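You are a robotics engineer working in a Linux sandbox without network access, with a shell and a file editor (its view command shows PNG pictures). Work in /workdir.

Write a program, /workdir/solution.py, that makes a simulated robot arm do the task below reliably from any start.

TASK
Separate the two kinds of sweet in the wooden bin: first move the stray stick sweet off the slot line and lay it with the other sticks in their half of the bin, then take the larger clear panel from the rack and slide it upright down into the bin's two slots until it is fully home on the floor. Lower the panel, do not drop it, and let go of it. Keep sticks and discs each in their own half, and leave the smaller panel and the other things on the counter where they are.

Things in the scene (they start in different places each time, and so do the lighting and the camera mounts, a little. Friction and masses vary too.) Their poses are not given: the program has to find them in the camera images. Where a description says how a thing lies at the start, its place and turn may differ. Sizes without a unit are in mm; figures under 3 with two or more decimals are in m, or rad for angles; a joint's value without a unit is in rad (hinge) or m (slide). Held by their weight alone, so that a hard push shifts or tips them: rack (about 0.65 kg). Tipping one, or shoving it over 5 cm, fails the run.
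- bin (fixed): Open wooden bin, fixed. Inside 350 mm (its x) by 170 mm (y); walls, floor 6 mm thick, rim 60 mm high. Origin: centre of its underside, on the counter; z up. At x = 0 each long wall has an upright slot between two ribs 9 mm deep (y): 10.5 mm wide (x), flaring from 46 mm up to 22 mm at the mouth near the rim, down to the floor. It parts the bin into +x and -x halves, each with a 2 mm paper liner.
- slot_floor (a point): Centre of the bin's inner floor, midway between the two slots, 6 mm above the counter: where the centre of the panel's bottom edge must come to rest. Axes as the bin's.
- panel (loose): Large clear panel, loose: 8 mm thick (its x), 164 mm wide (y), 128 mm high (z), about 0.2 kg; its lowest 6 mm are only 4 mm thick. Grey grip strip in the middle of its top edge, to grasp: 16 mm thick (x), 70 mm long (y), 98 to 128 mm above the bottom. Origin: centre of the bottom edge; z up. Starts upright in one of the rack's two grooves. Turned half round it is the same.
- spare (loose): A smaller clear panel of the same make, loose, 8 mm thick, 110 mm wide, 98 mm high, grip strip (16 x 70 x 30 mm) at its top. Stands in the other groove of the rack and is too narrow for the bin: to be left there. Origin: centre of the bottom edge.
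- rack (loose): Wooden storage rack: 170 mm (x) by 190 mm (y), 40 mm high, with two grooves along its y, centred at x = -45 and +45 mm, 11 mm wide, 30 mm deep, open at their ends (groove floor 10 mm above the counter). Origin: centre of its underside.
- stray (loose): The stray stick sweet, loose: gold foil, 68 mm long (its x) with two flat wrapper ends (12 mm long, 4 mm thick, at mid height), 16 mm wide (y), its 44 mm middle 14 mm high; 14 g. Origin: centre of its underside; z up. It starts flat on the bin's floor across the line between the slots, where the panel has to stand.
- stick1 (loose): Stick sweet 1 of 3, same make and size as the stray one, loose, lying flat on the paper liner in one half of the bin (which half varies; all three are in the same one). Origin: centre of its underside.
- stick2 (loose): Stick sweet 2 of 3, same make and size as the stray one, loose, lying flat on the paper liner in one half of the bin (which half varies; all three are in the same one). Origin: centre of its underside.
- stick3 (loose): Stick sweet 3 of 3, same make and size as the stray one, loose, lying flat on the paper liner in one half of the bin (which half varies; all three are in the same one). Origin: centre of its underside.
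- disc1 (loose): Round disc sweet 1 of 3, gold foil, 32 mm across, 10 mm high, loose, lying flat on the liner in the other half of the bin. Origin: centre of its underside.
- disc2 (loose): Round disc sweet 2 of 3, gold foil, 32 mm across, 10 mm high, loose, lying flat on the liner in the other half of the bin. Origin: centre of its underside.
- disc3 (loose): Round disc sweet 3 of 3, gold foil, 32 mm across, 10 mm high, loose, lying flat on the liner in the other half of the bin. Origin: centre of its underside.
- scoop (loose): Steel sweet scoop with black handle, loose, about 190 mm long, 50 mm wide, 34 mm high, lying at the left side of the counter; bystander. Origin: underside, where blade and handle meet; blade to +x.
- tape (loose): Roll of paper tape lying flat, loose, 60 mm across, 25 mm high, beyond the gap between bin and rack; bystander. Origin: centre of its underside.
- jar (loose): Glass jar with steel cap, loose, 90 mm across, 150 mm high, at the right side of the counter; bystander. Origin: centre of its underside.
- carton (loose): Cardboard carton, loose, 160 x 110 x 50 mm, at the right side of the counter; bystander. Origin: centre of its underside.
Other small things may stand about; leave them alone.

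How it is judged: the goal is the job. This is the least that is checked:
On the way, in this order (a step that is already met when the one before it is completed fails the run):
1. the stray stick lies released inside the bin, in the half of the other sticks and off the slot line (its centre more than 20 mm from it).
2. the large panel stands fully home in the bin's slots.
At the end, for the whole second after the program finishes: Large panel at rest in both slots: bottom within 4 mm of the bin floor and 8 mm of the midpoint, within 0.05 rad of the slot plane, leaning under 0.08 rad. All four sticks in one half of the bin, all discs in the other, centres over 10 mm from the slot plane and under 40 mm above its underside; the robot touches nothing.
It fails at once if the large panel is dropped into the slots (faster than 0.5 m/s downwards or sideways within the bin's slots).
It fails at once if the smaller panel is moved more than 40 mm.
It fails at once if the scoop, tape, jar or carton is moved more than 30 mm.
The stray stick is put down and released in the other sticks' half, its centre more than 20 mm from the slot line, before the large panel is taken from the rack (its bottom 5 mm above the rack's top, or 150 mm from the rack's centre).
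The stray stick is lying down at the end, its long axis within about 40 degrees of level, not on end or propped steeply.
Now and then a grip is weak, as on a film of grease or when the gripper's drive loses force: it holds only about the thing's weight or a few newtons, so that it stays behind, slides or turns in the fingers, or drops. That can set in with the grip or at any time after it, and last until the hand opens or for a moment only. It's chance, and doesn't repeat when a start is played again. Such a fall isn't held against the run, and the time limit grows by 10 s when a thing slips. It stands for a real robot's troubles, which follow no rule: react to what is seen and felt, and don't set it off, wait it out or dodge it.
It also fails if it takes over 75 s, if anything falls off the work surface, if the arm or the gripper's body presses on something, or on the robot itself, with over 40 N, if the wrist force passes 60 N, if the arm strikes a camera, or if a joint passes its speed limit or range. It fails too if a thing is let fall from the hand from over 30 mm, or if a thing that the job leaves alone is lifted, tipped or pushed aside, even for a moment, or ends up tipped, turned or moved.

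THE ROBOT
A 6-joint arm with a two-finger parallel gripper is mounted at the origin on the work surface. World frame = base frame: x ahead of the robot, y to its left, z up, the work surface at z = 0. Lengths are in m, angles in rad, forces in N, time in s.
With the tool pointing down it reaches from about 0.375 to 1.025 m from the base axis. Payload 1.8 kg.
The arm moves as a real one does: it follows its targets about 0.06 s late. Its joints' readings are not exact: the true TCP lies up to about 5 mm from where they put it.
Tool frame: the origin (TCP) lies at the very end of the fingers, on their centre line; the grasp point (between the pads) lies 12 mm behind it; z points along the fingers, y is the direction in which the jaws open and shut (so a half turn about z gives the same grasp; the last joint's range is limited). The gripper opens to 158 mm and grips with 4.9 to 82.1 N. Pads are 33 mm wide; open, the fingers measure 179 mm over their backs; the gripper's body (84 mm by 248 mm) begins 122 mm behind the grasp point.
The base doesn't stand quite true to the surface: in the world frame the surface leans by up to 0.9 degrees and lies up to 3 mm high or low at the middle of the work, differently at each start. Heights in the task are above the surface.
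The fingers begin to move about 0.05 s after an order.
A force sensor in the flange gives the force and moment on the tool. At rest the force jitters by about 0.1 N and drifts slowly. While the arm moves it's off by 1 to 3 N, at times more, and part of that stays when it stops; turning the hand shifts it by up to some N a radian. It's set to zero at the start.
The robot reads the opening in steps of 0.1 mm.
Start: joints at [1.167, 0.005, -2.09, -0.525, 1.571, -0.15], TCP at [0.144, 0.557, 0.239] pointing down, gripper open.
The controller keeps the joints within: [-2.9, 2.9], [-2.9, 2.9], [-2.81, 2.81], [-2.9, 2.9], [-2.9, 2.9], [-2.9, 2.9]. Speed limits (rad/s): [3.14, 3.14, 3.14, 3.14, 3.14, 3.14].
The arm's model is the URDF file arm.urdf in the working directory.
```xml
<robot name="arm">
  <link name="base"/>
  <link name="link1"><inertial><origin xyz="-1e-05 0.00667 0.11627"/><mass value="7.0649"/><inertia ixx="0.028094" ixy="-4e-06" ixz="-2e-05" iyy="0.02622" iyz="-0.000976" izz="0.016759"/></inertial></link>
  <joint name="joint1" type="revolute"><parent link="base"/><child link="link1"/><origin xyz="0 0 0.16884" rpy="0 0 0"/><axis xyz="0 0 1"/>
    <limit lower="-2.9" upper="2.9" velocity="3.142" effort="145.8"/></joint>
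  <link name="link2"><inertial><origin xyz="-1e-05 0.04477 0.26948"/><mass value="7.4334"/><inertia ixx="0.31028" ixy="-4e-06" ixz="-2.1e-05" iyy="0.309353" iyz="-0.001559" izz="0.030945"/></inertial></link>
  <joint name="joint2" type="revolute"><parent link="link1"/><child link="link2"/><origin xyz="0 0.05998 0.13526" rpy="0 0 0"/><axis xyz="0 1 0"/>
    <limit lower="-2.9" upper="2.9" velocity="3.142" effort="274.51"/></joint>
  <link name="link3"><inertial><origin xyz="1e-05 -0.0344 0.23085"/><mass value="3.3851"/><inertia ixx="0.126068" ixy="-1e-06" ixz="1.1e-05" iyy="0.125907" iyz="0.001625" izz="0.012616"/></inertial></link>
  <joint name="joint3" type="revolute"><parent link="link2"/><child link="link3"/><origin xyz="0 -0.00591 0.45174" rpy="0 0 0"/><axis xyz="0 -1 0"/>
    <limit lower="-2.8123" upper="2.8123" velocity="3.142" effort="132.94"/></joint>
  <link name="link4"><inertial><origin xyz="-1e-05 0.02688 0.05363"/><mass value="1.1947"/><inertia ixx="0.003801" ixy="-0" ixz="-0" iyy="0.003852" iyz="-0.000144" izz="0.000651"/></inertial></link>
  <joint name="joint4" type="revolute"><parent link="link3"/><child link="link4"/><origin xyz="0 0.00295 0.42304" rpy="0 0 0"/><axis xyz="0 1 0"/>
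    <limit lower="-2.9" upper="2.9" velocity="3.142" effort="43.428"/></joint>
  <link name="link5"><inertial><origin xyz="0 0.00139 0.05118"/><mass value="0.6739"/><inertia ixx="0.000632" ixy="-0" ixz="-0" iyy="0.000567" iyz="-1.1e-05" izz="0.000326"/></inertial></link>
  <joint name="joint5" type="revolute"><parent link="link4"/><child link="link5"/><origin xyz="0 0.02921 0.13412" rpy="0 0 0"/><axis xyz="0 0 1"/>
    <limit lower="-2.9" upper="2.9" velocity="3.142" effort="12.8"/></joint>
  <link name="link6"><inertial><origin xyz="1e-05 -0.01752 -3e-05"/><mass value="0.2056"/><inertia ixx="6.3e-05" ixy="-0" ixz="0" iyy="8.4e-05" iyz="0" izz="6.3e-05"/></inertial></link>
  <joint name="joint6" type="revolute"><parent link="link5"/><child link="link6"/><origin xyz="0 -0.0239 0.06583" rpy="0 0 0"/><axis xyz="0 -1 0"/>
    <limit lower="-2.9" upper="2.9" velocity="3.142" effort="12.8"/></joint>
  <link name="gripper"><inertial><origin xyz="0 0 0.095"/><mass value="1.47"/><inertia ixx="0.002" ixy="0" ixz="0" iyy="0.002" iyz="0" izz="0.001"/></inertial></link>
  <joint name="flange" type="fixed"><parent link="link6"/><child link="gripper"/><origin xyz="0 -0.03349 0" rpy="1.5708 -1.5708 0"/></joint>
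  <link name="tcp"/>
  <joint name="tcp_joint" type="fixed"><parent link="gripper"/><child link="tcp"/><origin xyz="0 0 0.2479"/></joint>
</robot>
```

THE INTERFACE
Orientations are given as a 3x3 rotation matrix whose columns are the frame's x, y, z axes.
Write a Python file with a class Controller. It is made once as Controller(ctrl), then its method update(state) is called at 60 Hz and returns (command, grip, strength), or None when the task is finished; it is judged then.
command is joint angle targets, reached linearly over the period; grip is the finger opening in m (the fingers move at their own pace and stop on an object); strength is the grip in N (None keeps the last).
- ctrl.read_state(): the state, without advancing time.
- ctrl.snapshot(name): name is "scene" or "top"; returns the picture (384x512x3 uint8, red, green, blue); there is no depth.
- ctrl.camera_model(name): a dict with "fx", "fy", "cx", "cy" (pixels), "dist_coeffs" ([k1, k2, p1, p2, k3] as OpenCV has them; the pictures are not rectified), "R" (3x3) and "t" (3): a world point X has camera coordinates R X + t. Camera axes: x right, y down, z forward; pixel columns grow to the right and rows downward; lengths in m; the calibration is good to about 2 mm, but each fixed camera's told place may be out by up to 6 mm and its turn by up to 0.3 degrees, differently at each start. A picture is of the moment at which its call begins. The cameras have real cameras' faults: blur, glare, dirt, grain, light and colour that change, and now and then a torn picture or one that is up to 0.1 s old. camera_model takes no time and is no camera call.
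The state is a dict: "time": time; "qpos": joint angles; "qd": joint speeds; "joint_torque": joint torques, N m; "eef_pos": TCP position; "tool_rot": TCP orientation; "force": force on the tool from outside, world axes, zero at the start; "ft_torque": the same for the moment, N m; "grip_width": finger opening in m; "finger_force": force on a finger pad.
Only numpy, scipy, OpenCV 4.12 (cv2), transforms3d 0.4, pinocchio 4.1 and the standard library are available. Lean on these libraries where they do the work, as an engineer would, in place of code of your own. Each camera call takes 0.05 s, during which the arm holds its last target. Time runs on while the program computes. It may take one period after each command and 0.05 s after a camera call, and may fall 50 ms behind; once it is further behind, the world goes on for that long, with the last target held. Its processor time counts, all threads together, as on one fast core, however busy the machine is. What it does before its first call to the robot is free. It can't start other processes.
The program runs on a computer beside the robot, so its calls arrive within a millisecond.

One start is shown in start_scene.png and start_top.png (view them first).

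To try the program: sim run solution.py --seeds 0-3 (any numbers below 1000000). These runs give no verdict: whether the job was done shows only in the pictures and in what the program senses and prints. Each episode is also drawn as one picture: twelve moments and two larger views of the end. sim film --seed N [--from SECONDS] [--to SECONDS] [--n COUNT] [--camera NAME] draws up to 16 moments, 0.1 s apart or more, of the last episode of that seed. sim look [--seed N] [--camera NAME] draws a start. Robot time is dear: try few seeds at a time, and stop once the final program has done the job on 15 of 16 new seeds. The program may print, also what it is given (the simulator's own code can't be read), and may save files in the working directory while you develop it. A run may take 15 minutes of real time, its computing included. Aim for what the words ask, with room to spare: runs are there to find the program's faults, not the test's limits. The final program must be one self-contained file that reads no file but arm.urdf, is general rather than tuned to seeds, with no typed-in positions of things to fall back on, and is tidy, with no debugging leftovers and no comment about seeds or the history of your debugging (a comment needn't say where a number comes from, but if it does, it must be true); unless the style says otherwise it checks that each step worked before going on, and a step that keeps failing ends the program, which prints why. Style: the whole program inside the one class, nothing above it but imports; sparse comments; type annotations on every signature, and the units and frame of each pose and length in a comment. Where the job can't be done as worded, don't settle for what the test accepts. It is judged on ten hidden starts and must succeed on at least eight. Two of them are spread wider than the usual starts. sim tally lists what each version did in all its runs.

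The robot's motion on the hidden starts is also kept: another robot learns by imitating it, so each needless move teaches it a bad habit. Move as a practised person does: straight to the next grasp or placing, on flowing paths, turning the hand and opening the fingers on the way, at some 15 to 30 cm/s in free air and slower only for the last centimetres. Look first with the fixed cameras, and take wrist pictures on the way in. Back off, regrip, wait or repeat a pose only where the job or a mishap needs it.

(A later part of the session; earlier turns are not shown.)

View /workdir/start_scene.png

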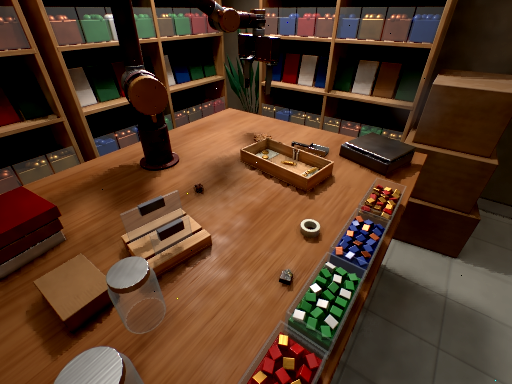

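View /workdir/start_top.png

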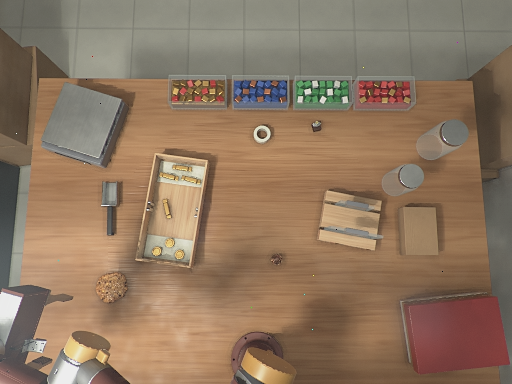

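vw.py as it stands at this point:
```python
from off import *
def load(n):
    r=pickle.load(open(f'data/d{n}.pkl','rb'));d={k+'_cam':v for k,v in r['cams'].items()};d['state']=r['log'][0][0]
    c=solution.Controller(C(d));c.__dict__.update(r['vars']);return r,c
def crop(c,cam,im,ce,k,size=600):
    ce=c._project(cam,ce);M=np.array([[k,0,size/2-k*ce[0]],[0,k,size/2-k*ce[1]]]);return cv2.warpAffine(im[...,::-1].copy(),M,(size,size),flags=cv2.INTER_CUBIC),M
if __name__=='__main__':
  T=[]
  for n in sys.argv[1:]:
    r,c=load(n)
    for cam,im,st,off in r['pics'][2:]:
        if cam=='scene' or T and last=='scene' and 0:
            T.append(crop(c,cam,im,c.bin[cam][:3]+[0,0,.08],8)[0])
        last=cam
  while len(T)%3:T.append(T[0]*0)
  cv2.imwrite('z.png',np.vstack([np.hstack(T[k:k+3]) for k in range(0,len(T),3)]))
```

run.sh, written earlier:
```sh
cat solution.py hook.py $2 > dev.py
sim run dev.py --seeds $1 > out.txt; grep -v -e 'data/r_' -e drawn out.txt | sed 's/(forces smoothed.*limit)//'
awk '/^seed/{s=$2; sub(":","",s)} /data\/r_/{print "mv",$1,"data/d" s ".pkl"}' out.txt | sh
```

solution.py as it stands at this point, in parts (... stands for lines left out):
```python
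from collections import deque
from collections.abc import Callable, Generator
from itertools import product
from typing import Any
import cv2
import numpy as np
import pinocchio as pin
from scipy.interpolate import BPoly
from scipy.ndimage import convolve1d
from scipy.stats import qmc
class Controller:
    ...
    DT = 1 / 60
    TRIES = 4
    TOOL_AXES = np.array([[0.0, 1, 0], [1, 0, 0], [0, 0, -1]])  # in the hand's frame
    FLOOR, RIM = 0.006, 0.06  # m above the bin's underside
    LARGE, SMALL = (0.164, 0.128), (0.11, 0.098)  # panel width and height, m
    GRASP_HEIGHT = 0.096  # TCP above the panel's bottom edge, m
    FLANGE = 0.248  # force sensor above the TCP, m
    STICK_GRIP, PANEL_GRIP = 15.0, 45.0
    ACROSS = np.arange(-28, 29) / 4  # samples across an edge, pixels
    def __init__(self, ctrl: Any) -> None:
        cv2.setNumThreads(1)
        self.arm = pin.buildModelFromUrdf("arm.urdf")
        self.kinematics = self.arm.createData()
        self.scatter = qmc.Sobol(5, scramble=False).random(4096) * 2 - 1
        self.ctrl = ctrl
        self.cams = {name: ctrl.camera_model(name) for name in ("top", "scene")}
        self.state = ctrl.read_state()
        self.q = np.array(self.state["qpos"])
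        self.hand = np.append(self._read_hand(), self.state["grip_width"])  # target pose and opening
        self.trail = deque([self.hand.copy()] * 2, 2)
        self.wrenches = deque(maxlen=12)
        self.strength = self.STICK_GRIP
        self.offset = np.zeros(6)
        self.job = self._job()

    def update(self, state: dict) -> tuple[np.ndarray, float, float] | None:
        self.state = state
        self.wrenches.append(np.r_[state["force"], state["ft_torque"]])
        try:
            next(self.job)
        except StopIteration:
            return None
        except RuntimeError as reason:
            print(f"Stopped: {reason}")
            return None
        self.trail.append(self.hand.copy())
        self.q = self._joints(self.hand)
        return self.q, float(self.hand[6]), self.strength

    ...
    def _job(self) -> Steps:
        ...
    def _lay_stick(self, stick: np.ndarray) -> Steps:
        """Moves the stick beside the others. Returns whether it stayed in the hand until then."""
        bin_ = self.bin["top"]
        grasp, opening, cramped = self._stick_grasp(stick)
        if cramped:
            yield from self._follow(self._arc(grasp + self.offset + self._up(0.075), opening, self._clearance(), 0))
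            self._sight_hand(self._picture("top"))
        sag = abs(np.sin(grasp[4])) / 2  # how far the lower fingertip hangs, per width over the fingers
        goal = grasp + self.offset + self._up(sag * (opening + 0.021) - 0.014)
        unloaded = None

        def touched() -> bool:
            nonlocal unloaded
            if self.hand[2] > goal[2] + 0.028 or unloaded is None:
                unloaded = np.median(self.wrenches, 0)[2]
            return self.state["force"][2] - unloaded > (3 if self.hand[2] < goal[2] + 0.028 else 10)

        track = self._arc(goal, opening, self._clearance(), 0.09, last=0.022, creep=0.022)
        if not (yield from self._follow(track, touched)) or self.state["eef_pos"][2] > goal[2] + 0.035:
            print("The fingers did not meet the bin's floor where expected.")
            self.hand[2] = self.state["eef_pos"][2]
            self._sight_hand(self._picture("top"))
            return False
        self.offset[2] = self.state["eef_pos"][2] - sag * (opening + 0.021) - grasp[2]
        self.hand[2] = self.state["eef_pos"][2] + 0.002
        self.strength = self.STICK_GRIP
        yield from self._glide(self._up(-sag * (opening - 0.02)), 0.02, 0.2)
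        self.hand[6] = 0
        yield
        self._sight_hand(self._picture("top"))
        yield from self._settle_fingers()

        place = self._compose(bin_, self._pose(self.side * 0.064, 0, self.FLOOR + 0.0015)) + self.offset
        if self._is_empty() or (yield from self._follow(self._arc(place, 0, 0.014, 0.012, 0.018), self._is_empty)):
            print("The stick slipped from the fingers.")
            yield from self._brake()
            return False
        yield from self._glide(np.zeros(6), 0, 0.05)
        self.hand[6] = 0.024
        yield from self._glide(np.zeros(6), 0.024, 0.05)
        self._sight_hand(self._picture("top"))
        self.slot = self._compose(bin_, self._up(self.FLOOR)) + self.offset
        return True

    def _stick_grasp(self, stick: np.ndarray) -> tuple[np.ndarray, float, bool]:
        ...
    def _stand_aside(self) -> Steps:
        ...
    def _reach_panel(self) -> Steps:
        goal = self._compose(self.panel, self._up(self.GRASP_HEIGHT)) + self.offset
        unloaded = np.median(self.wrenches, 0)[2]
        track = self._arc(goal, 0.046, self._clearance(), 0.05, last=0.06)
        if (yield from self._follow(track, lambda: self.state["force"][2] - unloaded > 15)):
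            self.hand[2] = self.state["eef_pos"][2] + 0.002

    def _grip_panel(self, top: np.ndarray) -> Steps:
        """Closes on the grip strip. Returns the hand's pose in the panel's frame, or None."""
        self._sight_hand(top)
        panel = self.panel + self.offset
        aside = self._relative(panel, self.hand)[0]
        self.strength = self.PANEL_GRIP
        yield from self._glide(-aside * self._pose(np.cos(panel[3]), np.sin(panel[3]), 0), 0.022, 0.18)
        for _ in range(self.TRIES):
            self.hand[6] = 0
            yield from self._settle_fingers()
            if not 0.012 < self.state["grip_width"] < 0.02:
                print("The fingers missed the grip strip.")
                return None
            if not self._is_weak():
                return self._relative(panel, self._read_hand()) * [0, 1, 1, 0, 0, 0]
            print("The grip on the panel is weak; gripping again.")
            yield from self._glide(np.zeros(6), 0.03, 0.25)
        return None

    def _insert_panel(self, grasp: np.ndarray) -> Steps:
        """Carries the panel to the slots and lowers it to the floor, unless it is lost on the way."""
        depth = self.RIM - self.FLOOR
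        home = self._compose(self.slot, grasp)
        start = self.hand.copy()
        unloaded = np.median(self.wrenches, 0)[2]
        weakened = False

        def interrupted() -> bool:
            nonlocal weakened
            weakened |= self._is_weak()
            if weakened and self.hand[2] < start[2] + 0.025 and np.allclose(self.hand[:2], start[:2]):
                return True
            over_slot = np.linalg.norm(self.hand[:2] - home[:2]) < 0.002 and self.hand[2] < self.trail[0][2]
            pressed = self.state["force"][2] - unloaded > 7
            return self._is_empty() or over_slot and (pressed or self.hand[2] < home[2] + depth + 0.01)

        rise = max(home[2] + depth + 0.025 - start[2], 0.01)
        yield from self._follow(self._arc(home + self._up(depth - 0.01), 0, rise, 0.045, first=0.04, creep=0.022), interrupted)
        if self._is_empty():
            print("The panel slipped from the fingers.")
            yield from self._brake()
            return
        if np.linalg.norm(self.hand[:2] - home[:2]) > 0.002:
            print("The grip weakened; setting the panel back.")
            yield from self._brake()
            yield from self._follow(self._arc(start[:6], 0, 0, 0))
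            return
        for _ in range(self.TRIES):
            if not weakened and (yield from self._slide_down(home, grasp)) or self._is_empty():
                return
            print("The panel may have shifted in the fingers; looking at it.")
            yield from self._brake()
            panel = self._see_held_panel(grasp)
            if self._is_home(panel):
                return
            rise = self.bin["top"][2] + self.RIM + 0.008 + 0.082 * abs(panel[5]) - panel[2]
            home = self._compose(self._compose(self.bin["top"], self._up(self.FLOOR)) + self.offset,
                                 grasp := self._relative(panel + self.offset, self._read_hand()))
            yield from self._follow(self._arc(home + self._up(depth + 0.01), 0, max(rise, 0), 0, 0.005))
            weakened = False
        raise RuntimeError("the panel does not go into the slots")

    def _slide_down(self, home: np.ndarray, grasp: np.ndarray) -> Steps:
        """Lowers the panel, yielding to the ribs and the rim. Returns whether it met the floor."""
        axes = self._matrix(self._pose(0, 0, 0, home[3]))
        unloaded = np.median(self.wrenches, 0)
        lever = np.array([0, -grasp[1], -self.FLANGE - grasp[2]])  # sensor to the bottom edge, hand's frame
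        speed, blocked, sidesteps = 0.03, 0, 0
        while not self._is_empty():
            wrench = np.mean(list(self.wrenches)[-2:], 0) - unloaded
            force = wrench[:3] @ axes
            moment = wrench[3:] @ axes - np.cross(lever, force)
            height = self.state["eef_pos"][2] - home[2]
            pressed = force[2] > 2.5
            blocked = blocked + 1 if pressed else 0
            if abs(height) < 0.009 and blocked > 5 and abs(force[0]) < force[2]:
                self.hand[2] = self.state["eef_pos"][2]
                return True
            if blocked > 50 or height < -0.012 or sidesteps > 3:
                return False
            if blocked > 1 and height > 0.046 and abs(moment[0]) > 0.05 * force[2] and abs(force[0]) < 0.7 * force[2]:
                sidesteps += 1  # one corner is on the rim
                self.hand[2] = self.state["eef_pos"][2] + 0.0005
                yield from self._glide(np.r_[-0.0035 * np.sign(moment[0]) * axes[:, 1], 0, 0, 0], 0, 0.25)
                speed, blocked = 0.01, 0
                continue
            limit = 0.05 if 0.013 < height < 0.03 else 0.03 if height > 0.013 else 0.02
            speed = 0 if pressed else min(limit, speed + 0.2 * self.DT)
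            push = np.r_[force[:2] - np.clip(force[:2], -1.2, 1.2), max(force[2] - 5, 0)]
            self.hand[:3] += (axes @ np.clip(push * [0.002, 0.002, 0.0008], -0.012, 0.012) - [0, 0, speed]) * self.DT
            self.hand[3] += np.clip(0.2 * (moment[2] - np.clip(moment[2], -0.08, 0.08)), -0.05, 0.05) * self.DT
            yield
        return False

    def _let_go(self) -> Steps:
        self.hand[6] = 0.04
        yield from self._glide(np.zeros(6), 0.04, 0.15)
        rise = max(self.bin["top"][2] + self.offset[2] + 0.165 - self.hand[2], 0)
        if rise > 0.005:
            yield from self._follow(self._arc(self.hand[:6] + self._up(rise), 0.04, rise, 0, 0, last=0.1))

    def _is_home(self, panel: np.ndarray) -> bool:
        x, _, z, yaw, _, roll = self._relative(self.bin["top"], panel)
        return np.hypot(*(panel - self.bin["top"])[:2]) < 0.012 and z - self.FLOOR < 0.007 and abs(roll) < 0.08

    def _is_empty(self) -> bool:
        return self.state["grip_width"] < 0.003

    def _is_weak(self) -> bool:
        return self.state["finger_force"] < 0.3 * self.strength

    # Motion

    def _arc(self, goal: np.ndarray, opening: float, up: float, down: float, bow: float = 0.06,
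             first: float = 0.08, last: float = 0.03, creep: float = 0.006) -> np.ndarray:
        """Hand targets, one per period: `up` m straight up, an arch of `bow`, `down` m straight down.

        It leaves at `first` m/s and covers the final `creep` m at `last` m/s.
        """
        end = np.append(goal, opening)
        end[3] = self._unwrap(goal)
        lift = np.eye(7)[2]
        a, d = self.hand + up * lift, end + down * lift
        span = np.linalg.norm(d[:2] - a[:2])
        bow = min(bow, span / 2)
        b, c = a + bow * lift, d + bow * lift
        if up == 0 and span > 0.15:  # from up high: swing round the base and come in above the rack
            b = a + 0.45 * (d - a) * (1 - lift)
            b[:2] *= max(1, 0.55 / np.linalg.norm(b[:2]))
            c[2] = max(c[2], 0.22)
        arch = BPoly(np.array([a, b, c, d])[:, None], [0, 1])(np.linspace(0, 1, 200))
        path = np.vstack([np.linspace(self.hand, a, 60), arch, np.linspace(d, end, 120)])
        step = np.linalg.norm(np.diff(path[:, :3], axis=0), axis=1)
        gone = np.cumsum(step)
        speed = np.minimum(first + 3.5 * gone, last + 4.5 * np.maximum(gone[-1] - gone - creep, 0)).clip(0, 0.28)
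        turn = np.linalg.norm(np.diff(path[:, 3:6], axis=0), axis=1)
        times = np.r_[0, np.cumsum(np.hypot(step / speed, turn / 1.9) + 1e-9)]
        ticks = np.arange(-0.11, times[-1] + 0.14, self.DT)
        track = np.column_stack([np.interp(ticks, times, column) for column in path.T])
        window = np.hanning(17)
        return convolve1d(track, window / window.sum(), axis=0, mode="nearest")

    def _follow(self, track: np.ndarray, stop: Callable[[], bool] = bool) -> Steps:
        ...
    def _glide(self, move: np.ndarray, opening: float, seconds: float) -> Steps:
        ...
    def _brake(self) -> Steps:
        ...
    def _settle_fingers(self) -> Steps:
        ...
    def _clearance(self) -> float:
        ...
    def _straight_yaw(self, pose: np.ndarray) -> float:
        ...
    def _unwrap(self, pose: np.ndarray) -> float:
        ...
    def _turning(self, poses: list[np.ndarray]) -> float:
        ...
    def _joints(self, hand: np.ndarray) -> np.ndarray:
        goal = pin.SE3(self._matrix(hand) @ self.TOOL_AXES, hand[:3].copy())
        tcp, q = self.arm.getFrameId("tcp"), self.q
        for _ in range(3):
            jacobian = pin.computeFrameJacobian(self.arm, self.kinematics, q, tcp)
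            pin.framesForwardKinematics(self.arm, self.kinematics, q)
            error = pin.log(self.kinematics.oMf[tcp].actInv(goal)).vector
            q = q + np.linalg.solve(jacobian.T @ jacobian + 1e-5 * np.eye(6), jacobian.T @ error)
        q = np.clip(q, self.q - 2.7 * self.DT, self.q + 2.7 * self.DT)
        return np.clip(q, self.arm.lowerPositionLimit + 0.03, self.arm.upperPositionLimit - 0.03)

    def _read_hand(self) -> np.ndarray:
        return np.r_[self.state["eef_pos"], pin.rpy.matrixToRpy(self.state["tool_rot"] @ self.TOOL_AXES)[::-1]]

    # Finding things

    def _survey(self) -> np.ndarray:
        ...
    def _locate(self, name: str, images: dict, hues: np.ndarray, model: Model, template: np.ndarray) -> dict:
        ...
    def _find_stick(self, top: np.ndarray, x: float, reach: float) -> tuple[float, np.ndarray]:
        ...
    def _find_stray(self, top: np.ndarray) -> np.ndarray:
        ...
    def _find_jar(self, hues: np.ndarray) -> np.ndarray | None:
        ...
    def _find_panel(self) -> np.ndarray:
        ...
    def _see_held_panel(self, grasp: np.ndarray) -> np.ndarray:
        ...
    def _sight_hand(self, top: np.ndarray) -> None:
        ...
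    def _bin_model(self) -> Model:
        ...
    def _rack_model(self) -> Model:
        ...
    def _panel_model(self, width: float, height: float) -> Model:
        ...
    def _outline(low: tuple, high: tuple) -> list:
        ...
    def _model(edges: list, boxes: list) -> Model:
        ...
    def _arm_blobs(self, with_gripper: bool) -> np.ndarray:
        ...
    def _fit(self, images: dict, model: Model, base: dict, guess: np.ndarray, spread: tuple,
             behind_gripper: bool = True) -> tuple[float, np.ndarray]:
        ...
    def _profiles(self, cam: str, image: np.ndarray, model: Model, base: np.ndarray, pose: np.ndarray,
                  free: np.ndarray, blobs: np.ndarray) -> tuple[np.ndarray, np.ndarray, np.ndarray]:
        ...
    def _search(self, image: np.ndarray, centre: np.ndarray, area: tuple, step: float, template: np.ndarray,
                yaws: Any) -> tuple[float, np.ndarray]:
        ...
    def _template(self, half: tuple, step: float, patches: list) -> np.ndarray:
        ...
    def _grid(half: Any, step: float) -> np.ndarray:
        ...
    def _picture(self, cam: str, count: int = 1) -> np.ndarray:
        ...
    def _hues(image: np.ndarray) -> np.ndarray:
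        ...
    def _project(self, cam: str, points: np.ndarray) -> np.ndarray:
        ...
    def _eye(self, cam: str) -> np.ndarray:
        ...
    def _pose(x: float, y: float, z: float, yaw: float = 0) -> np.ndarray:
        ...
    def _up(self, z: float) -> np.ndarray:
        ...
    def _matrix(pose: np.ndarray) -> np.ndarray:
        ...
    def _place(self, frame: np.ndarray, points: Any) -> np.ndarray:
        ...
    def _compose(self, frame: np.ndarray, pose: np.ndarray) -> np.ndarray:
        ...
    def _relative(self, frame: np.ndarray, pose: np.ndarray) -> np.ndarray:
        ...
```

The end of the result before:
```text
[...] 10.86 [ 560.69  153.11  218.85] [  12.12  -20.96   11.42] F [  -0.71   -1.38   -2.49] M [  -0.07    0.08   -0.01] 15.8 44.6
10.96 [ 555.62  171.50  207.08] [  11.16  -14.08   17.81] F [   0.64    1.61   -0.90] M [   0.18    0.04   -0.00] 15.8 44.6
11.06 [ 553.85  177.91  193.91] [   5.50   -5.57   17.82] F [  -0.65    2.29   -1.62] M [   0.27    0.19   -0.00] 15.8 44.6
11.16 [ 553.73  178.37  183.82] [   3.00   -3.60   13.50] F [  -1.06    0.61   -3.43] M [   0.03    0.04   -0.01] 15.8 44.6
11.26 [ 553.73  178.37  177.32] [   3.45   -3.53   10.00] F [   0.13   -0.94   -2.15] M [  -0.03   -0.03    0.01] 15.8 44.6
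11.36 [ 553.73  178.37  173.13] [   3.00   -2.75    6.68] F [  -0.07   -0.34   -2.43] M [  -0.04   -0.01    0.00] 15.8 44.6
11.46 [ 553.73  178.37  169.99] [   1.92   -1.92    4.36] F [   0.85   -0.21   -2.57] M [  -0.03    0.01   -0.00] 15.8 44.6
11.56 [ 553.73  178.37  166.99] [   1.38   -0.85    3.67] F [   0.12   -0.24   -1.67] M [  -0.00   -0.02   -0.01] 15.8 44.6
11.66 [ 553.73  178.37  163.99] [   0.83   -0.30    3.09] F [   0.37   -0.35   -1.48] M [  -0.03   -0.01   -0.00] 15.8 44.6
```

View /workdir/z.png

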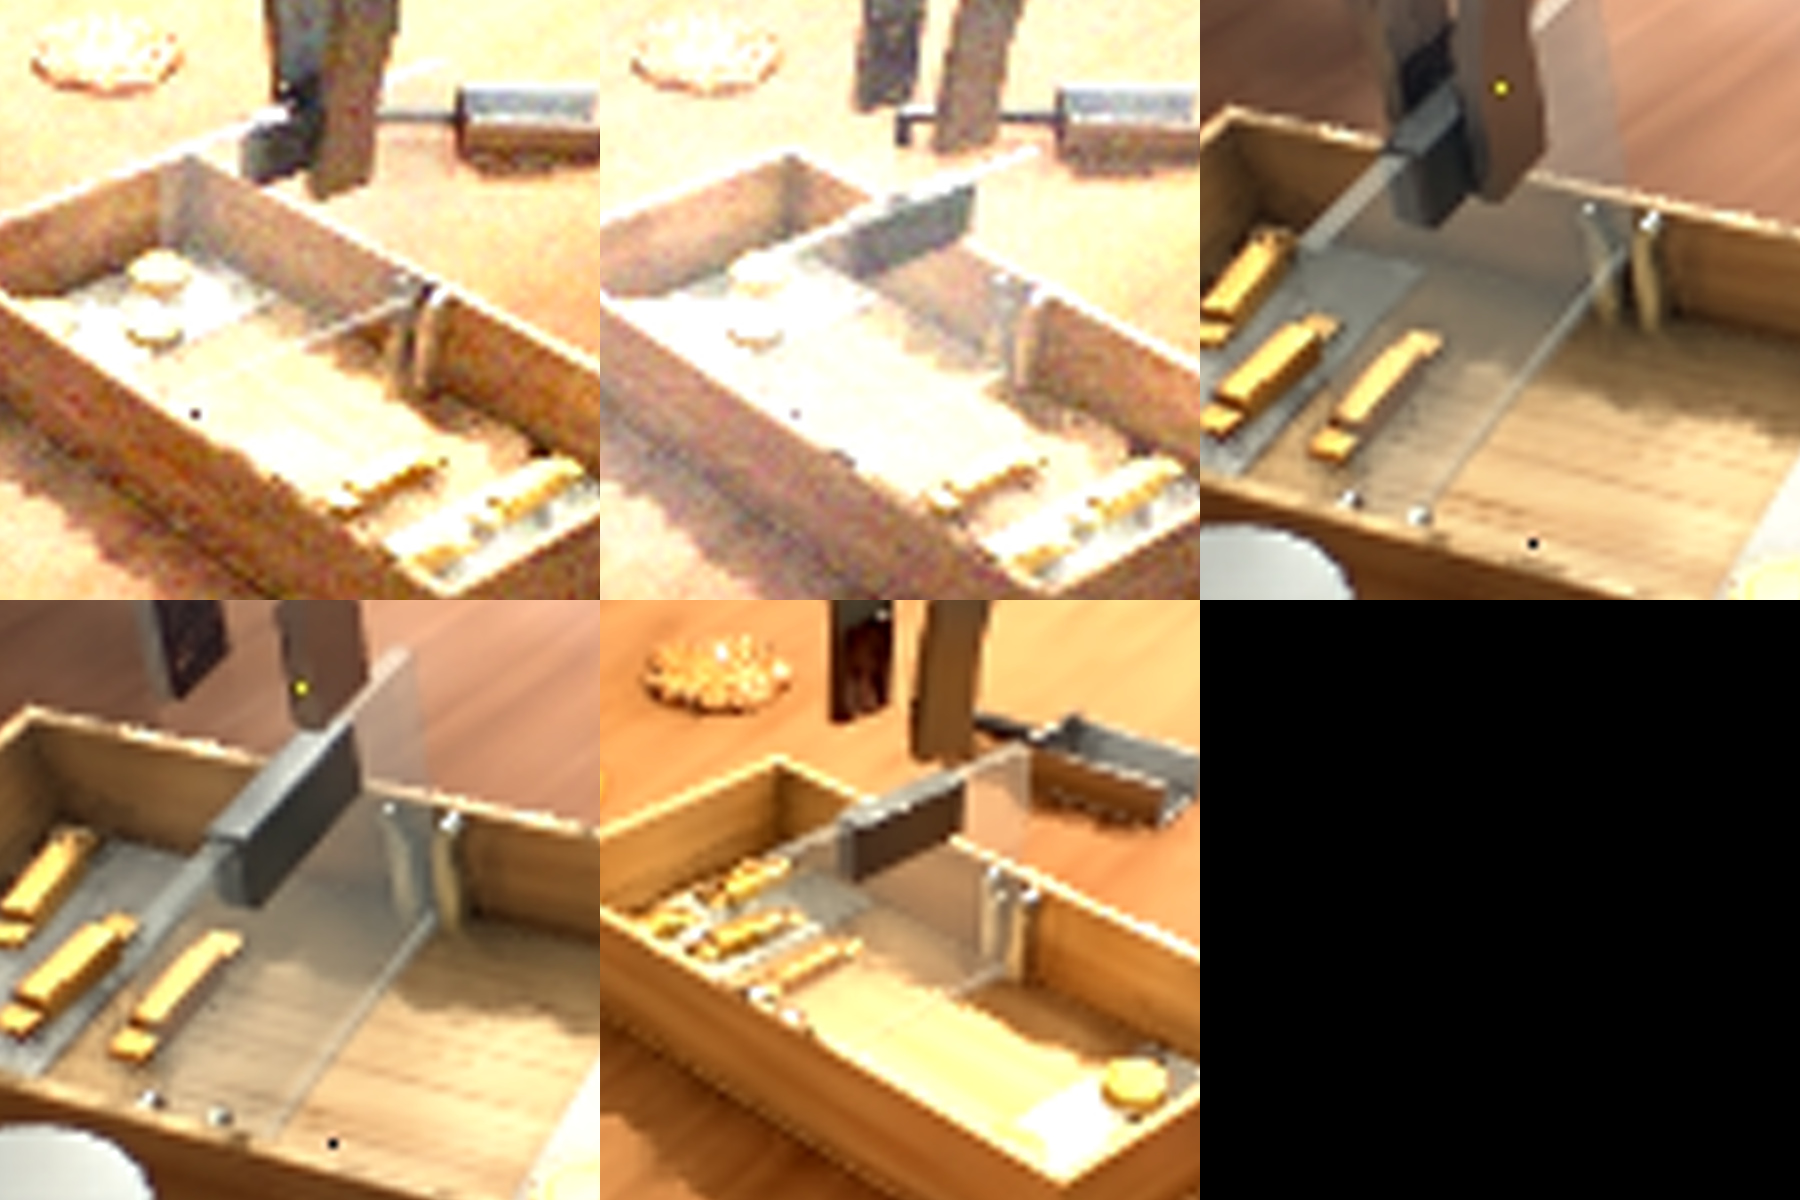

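```bash
cd /workdir; cat > jt.py <<'E'
from vw import *
def joints(n):
    r,c=load(n);Q=[]
    for s,h in r['log']:
        for _ in range(2): c.q=c._joints(h)
        Q.append(c.q)
    return np.array([s['time'] for s,h in r['log']]),np.array(Q),np.array([s['qpos'] for s,h in r['log']])
if __name__=='__main__':
  t,Q,q=joints(sys.argv[1]);a,b=map(float,sys.argv[2:4]);m=(t>a)&(t<b)
  im=np.full((1250,1900,3),255,np.uint8)
  for j in range(5):
    Qd=np.interp(t-.068,t,Q[:,j]);v=np.gradient(Qd,t);w=np.gradient(q[:,j],t)
    for y,k,col in((q[:,j]-Qd,10000,(0,0,255)),(np.arcsinh(v/.02),25,(255,0,0)),(np.arcsinh(w/.02),25,(0,160,0)),(t*0,1,(0,0,0))):
        cv2.polylines(im,[np.c_[(t-a)*1900/(b-a),125+250*j-y*k][m].astype(np.int32)],False,col)
  for x in np.arange(np.ceil(a),b): cv2.putText(im,str(x),(int((x-a)*1900/(b-a)),15),0,.5,(0,0,0))
  cv2.imwrite('z.png',im)
E
python3 jt.py 2 7 18
```

View /workdir/z.png

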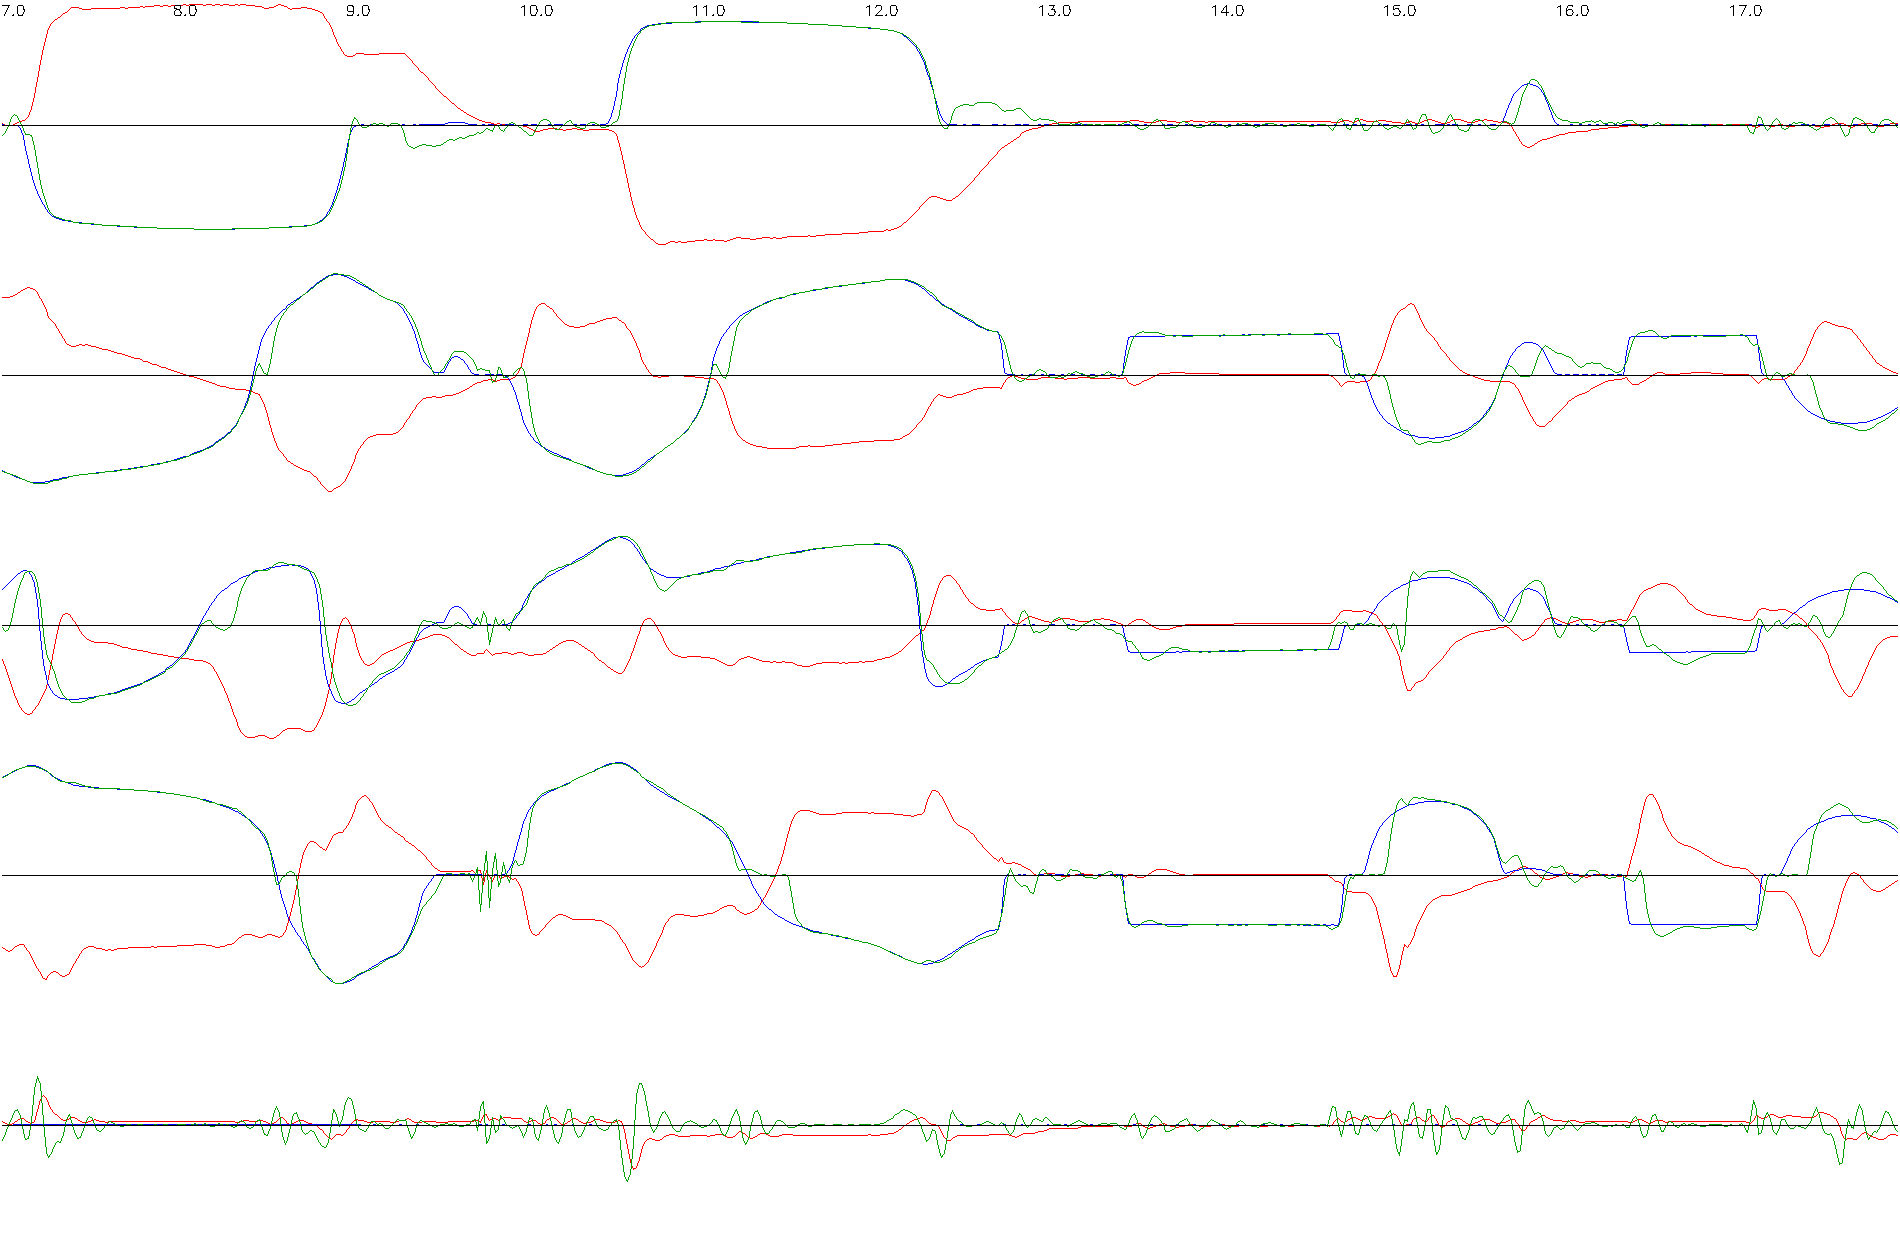

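```bash
cd /workdir; cat > ed.py <<'E'
class Ed:
    def __enter__(s): s.t=open('solution.py').read();return s
    def __exit__(s,e,*a):
        if e is None: open('solution.py','w').write(s.t)
    def rep(s,a,b):
        assert s.t.count(a)==1,(s.t.count(a),a);s.t=s.t.replace(a,b)
    def span(s,a,b,new):
        i=s.t.index(a);j=s.t.index(b,i);s.t=s.t[:i]+new+s.t[j:]
E
python3 - <<'E'
from ed import *
with Ed() as e:
    e.rep("        self.wrenches = deque","        self.play, self.kick = np.zeros(6), np.zeros(6)\n        self.wrenches = deque")
    e.rep("    ACROSS =","    STICTION = np.array([0.003, 0.003, 0.003, 0.0035, 0, 0])  # half of each joint's dead band, rad\n    ACROSS =")
    e.rep("""        self.q = self._joints(self.hand)
        return self.q, float""","""        return self._drive(self._joints(self.hand)), float""")
    e.rep("    def _read_hand(",'''    def _drive(self, q: np.ndarray) -> np.ndarray:
        """Joint targets plus a kick through friction at reversals, which fades as the servo takes over."""
        step, self.q = q - self.q, q
        play = np.clip(self.play + 5 * step, -self.STICTION, self.STICTION)
        fading = 4 * self.DT * (np.abs(step).max() < 0.28 * self.DT)
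        self.kick, self.play = self.kick * (1 - fading) + play - self.play, play
        return q + self.kick

    def _read_hand(''')
    e.rep("self.q - 2.7 * self.DT, self.q + 2.7 * self.DT","self.q - 2.5 * self.DT, self.q + 2.5 * self.DT")
    e.rep("""        self.hand[2] = self.state["eef_pos"][2] + 0.002
        self.strength = self.STICK_GRIP
        yield from self._glide(self._up(-sag * (opening - 0.02)), 0.02, 0.2)""","""        self.hand[2] = self.state["eef_pos"][2] + 0.001
        self.strength = self.STICK_GRIP
        yield from self._glide(self._up(0.003 - sag * (opening - 0.02)), 0.02, 0.2)""")
    e.rep("self.FLOOR + 0.0015","self.FLOOR + 0.0042")
    e.span("        unloaded = np.median(self.wrenches, 0)[2]\n        track = self._arc(goal, 0.046","    def _grip_panel",'''        track = self._arc(goal, 0.046, self._clearance(), 0.05, last=0.05)
        if (yield from self._follow(track, lambda: self.hand[2] < goal[2] + 0.045 and self._is_above(goal) and self._jolt() > 10)):
            self.hand[2] = self.state["eef_pos"][2] + 0.002

''')
    e.rep("        unloaded = np.median(self.wrenches, 0)[2]\n        weakened","        weakened")
    e.span("            over_slot = ","        rise = max(home[2]",'''            arrived = self._is_above(home) and self.hand[2] < self.trail[0][2]
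            return self._is_empty() or arrived and (self._jolt() > 6 or self.hand[2] < home[2] + depth + 0.01)

''')
    e.rep("if np.linalg.norm(self.hand[:2] - home[:2]) > 0.002:","if not self._is_above(home):")
    e.rep("    def _is_empty(",'''    def _is_above(self, pose: np.ndarray) -> bool:
        return np.linalg.norm(self.hand[:2] - pose[:2]) < 0.002

    def _jolt(self) -> float:
        """The recent rise of the upward force on the hand, N."""
        return self.wrenches[-1][2] - np.median(self.wrenches, 0)[2]

    def _is_empty(''')
    e.span("        axes = self._matrix(self._pose(0, 0, 0, home[3]))","    def _let_go",'''        axes = self._matrix(self._pose(0, 0, 0, home[3]))
        unloaded = np.median(self.wrenches, 0)
        lever = np.array([0, -grasp[1], -self.FLANGE - grasp[2]])  # sensor to the bottom edge, hand's frame
        speed, stuck, lean = 0.03, 0.0, 0.0
        while not self._is_empty():
            wrench = np.mean(list(self.wrenches)[-2:], 0) - unloaded
            force, torque = wrench[:3] @ axes, wrench[3:] @ axes
            force[0] = torque[1] / lever[2]  # far less noisy than the force reading
            moment = torque - np.cross(lever, force)
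            height = self.state["eef_pos"][2] - home[2]
            pressed = force[2] > (1.5 if stuck else 2.5)
            stuck = stuck + self.DT if pressed else 0.0
            if height < 0.012 and stuck > 0.06 and abs(force[0]) < force[2]:
                self.hand[2] = self.state["eef_pos"][2]
                return True
            if stuck > 1.6 or height < -0.012:
                return False
            give = np.array([0.4, 1.2, 0])
            velocity = np.clip((force - np.clip(force, -give, give)) * [0.004, 0.002, 0], -0.015, 0.015)
            if pressed:
                speed = 0.008
                velocity[2] = np.clip(0.003 * (force[2] - np.clip(force[2], 3.5, 5.5)), -0.004, 0.025)
            else:
                speed = min(0.05 if 0.013 < height < 0.027 else 0.028 if height > 0.013 else 0.022, speed + 0.25 * self.DT)
                velocity[2] = -speed
                lean += 0.4 * (force[0] - lean)
            if stuck > 0.04 and height > 0.012:
                # Caught on the rim or where the flare ends: work it to and fro, and away from the corner that rests.
                velocity[0] = np.copysign(0.018 + 0.018 * stuck, lean) * np.cos(2 * np.pi * (stuck - 0.04) / 0.7)
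                if height > 0.04 and abs(force[1]) < force[2]:
                    velocity[1] = -0.016 * np.clip(moment[0] / force[2] / 0.06, -1, 1)
            self.hand[:3] += axes @ velocity * self.DT
            self.hand[3] += np.clip(0.2 * (moment[2] - np.clip(moment[2], -0.1, 0.1)), -0.04, 0.04) * self.DT
            yield
        return False

''')
    e.span("        self.hand[6] = 0.04\n","    def _is_home",'''        beside_panel = not self._is_empty() or self.hand[2] < 0.15
        self.hand[6] = 0.04
        yield from self._glide(np.zeros(6), 0.04, 0.15)
        if beside_panel:
            yield from self._follow(self._arc(self.hand[:6] + self._up(0.06), 0.04, 0.06, 0, 0, last=0.1))

''')
    e.span("        b, c = a + bow * lift","        path = np.vstack",'''        swing = up == 0 and span > 0.15  # from up high: round the base, and in above the rack
        shares = np.array([0.2, 0.45, 0.85, 1] if swing else [0, 0.2, 0.8, 1])[:, None]
        inner = a + shares * (d - a) + bow * lift
        if swing:
            inner[:, 2] = np.linspace(a[2], max(d[2], 0.19), 5)[1:]
            inner[:2, :2] *= np.maximum(1, 0.5 / np.linalg.norm(inner[:2, :2], axis=1, keepdims=True))
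        arch = BPoly(np.vstack([a, inner, d])[:, None], [0, 1])(np.linspace(0, 1, 200))
''')
    e.rep("bow: float = 0.06","bow: float = 0.045")
    e.rep("np.arange(-0.11, times[-1] + 0.14, self.DT)","np.arange(-0.13, times[-1] + 0.16, self.DT)")
    e.rep("np.hanning(17)","np.hanning(23)")
    e.rep("0, 0.014, 0.012, 0.018)","0, 0.012, 0.01, 0.016)")
E
cat >> hook.py <<'E'
    def _grip_panel(s,top):
        t0=len(s.log);r=yield from super()._grip_panel(top)
        ax=s._matrix(s.hand);M=np.array([e[0]['ft_torque'] for e in s.log[t0:]])@ax;f=-(M[:,1]-M[2,1])/.24
        s.p('close Fx min/max %.1f %.1f'%(f.min(),f.max()));return r
E
sh run.sh 0-3; python3 jt.py 2 4 15
```

View /workdir/z.png

```text
seed 0: ran (16.68 s, 0.23 s of it while the program computed)
  peaks : {'wrist_N': 9.04, 'joint_speed': 0.35}
  printed:
    0.00 stray [   -3.     13.3 -1047.2]
    0.55 grasp [555.6 187.1  18.9 228.2   0.    0. ] (0.056, False)
    4.52 sight 0.68 [-2.4  1.5 -5.7]
    6.15 sight 0.71 [-2.3  1.7 -5.7]
    8.65 stray [   61.      2.  -1570.8]
    8.65 sight 0.69 [-5.6 -0.2 -5.7]
    9.07 close Fx min/max -0.8 4.1
    14.27 slide True took 2.63 grasp [ 2.6 95.2] end [-0.5  0.4 -3.6  2.3 -2.1  0.9] peakF before floor [3.1 2.4 9.4]
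    15.18   fit 0.45 [-4.9 -3.7  6.2  0.   0.   0. ]
    15.18   fit 0.28 [51.9 20.8 14.4 -5.9  0.   0. ]
    15.18   fit 0.42 [-8.3 31.1  5.5  0.   0.  60.3]
    Done: the stick is with the others and the panel is home.
seed 1: ran (17.93 s, 0.2 s of it while the program computed)
  peaks : {'wrist_N': 29.43, 'joint_speed': 0.61}
  printed:
    0.00 stray [12.  -9.  69.8]
    0.52 grasp [  503.5  -243.9    -3.9 -1228.6     0.      0. ] (0.056, False)
    4.97 sight 0.63 [ 4.5 -6.6 13.2]
    7.00 sight 0.68 [ 6.4 -5.9 13.2]
    9.95 stray [  -65.      7.  -1570.8]
    9.95 sight 0.72 [ 1.2 -8.  13.2]
    10.38 close Fx min/max -0.7 3.8
    15.52 slide True took 2.35 grasp [ 2.4 95.3] end [-1.2 -4.1  4.4  0.1 -1.7 -3.1] peakF before floor [2.9 2.2 6.1]
    16.43   fit 0.57 [-2.9  0.6  7.5  0.   0.   0. ]
    16.43   fit 0.34 [38.7  0.8 12.2 -7.1  0.   0. ]
    16.43   fit 0.58 [-3.9  5.6  7.4  0.   0.  48.8]
    Done: the stick is with the others and the panel is home.
seed 2: ran (17.57 s, 0.22 s of it while the program computed)
  peaks : {'wrist_N': 13.99, 'joint_speed': 0.58}
  printed:
    0.00 stray [  26.4  -14.7 -104.7]
    0.53 grasp [ 573.2  158.8   11.1 1220.1    0.     0. ] (0.056, False)
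    4.55 sight 0.72 [-5.1  0.2 -0.9]
    6.62 sight 0.74 [-5.3 -0.1 -0.9]
    9.55 stray [  -65.      0.  -1535.9]
    9.55 sight 0.73 [-4.1 -0.1 -0.9]
    9.97 close Fx min/max -0.3 3.3
    15.15 slide True took 2.27 grasp [ 0. 96.] end [ 1.2  0.8  0.4  0.8 -3.2  1.5] peakF before floor [0.9 1.  0.9]
    16.07   fit 0.60 [-5.3 -3.8  7.3  0.   0.   0. ]
    16.07   fit 0.27 [-52.7 -11.1  10.2  -2.6   0.    0. ]
    16.07   fit 0.61 [-6.6  1.   7.   0.   0.  43.6]
    Done: the stick is with the others and the panel is home.
seed 3: ran (20.78 s, 0.18 s of it while the program computed)
  peaks : {'wrist_N': 12.89, 'joint_speed': 0.37}
  printed:
    0.00 stray [-48.6 -31.7 593.4]
    0.50 grasp [ 399.6 -340.3    3.7 -931.6    0.     0. ] (0.034, True)
    5.03 sight 0.74 [0.6 4.4 0. ]
    6.68 sight 0.71 [ 0.9  4.2 -0.8]
    8.60 sight 0.73 [ 1.1  3.9 -0.8]
    12.10 stray [   63.      2.  -1535.9]
    12.10 sight 0.49 [-0.7  4.4 -0.8]
    12.52 close Fx min/max -0.3 0.2
    18.37 slide True took 2.38 grasp [-1.4 95.3] end [ 0.9 -1.1 -2.3 -0.5 -2.2 -2.5] peakF before floor [1.2 1.5 0.9]
    19.28   fit 0.52 [-0.6  0.9  7.1  0.   0.   0. ]
    19.28   fit 0.31 [-51.3  33.2   8.   13.9   0.    0. ]
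    19.28   fit 0.44 [ -1.3  17.7  37.9   0.    0.  222.9]
    Done: the stick is with the others and the panel is home.
4 run
```

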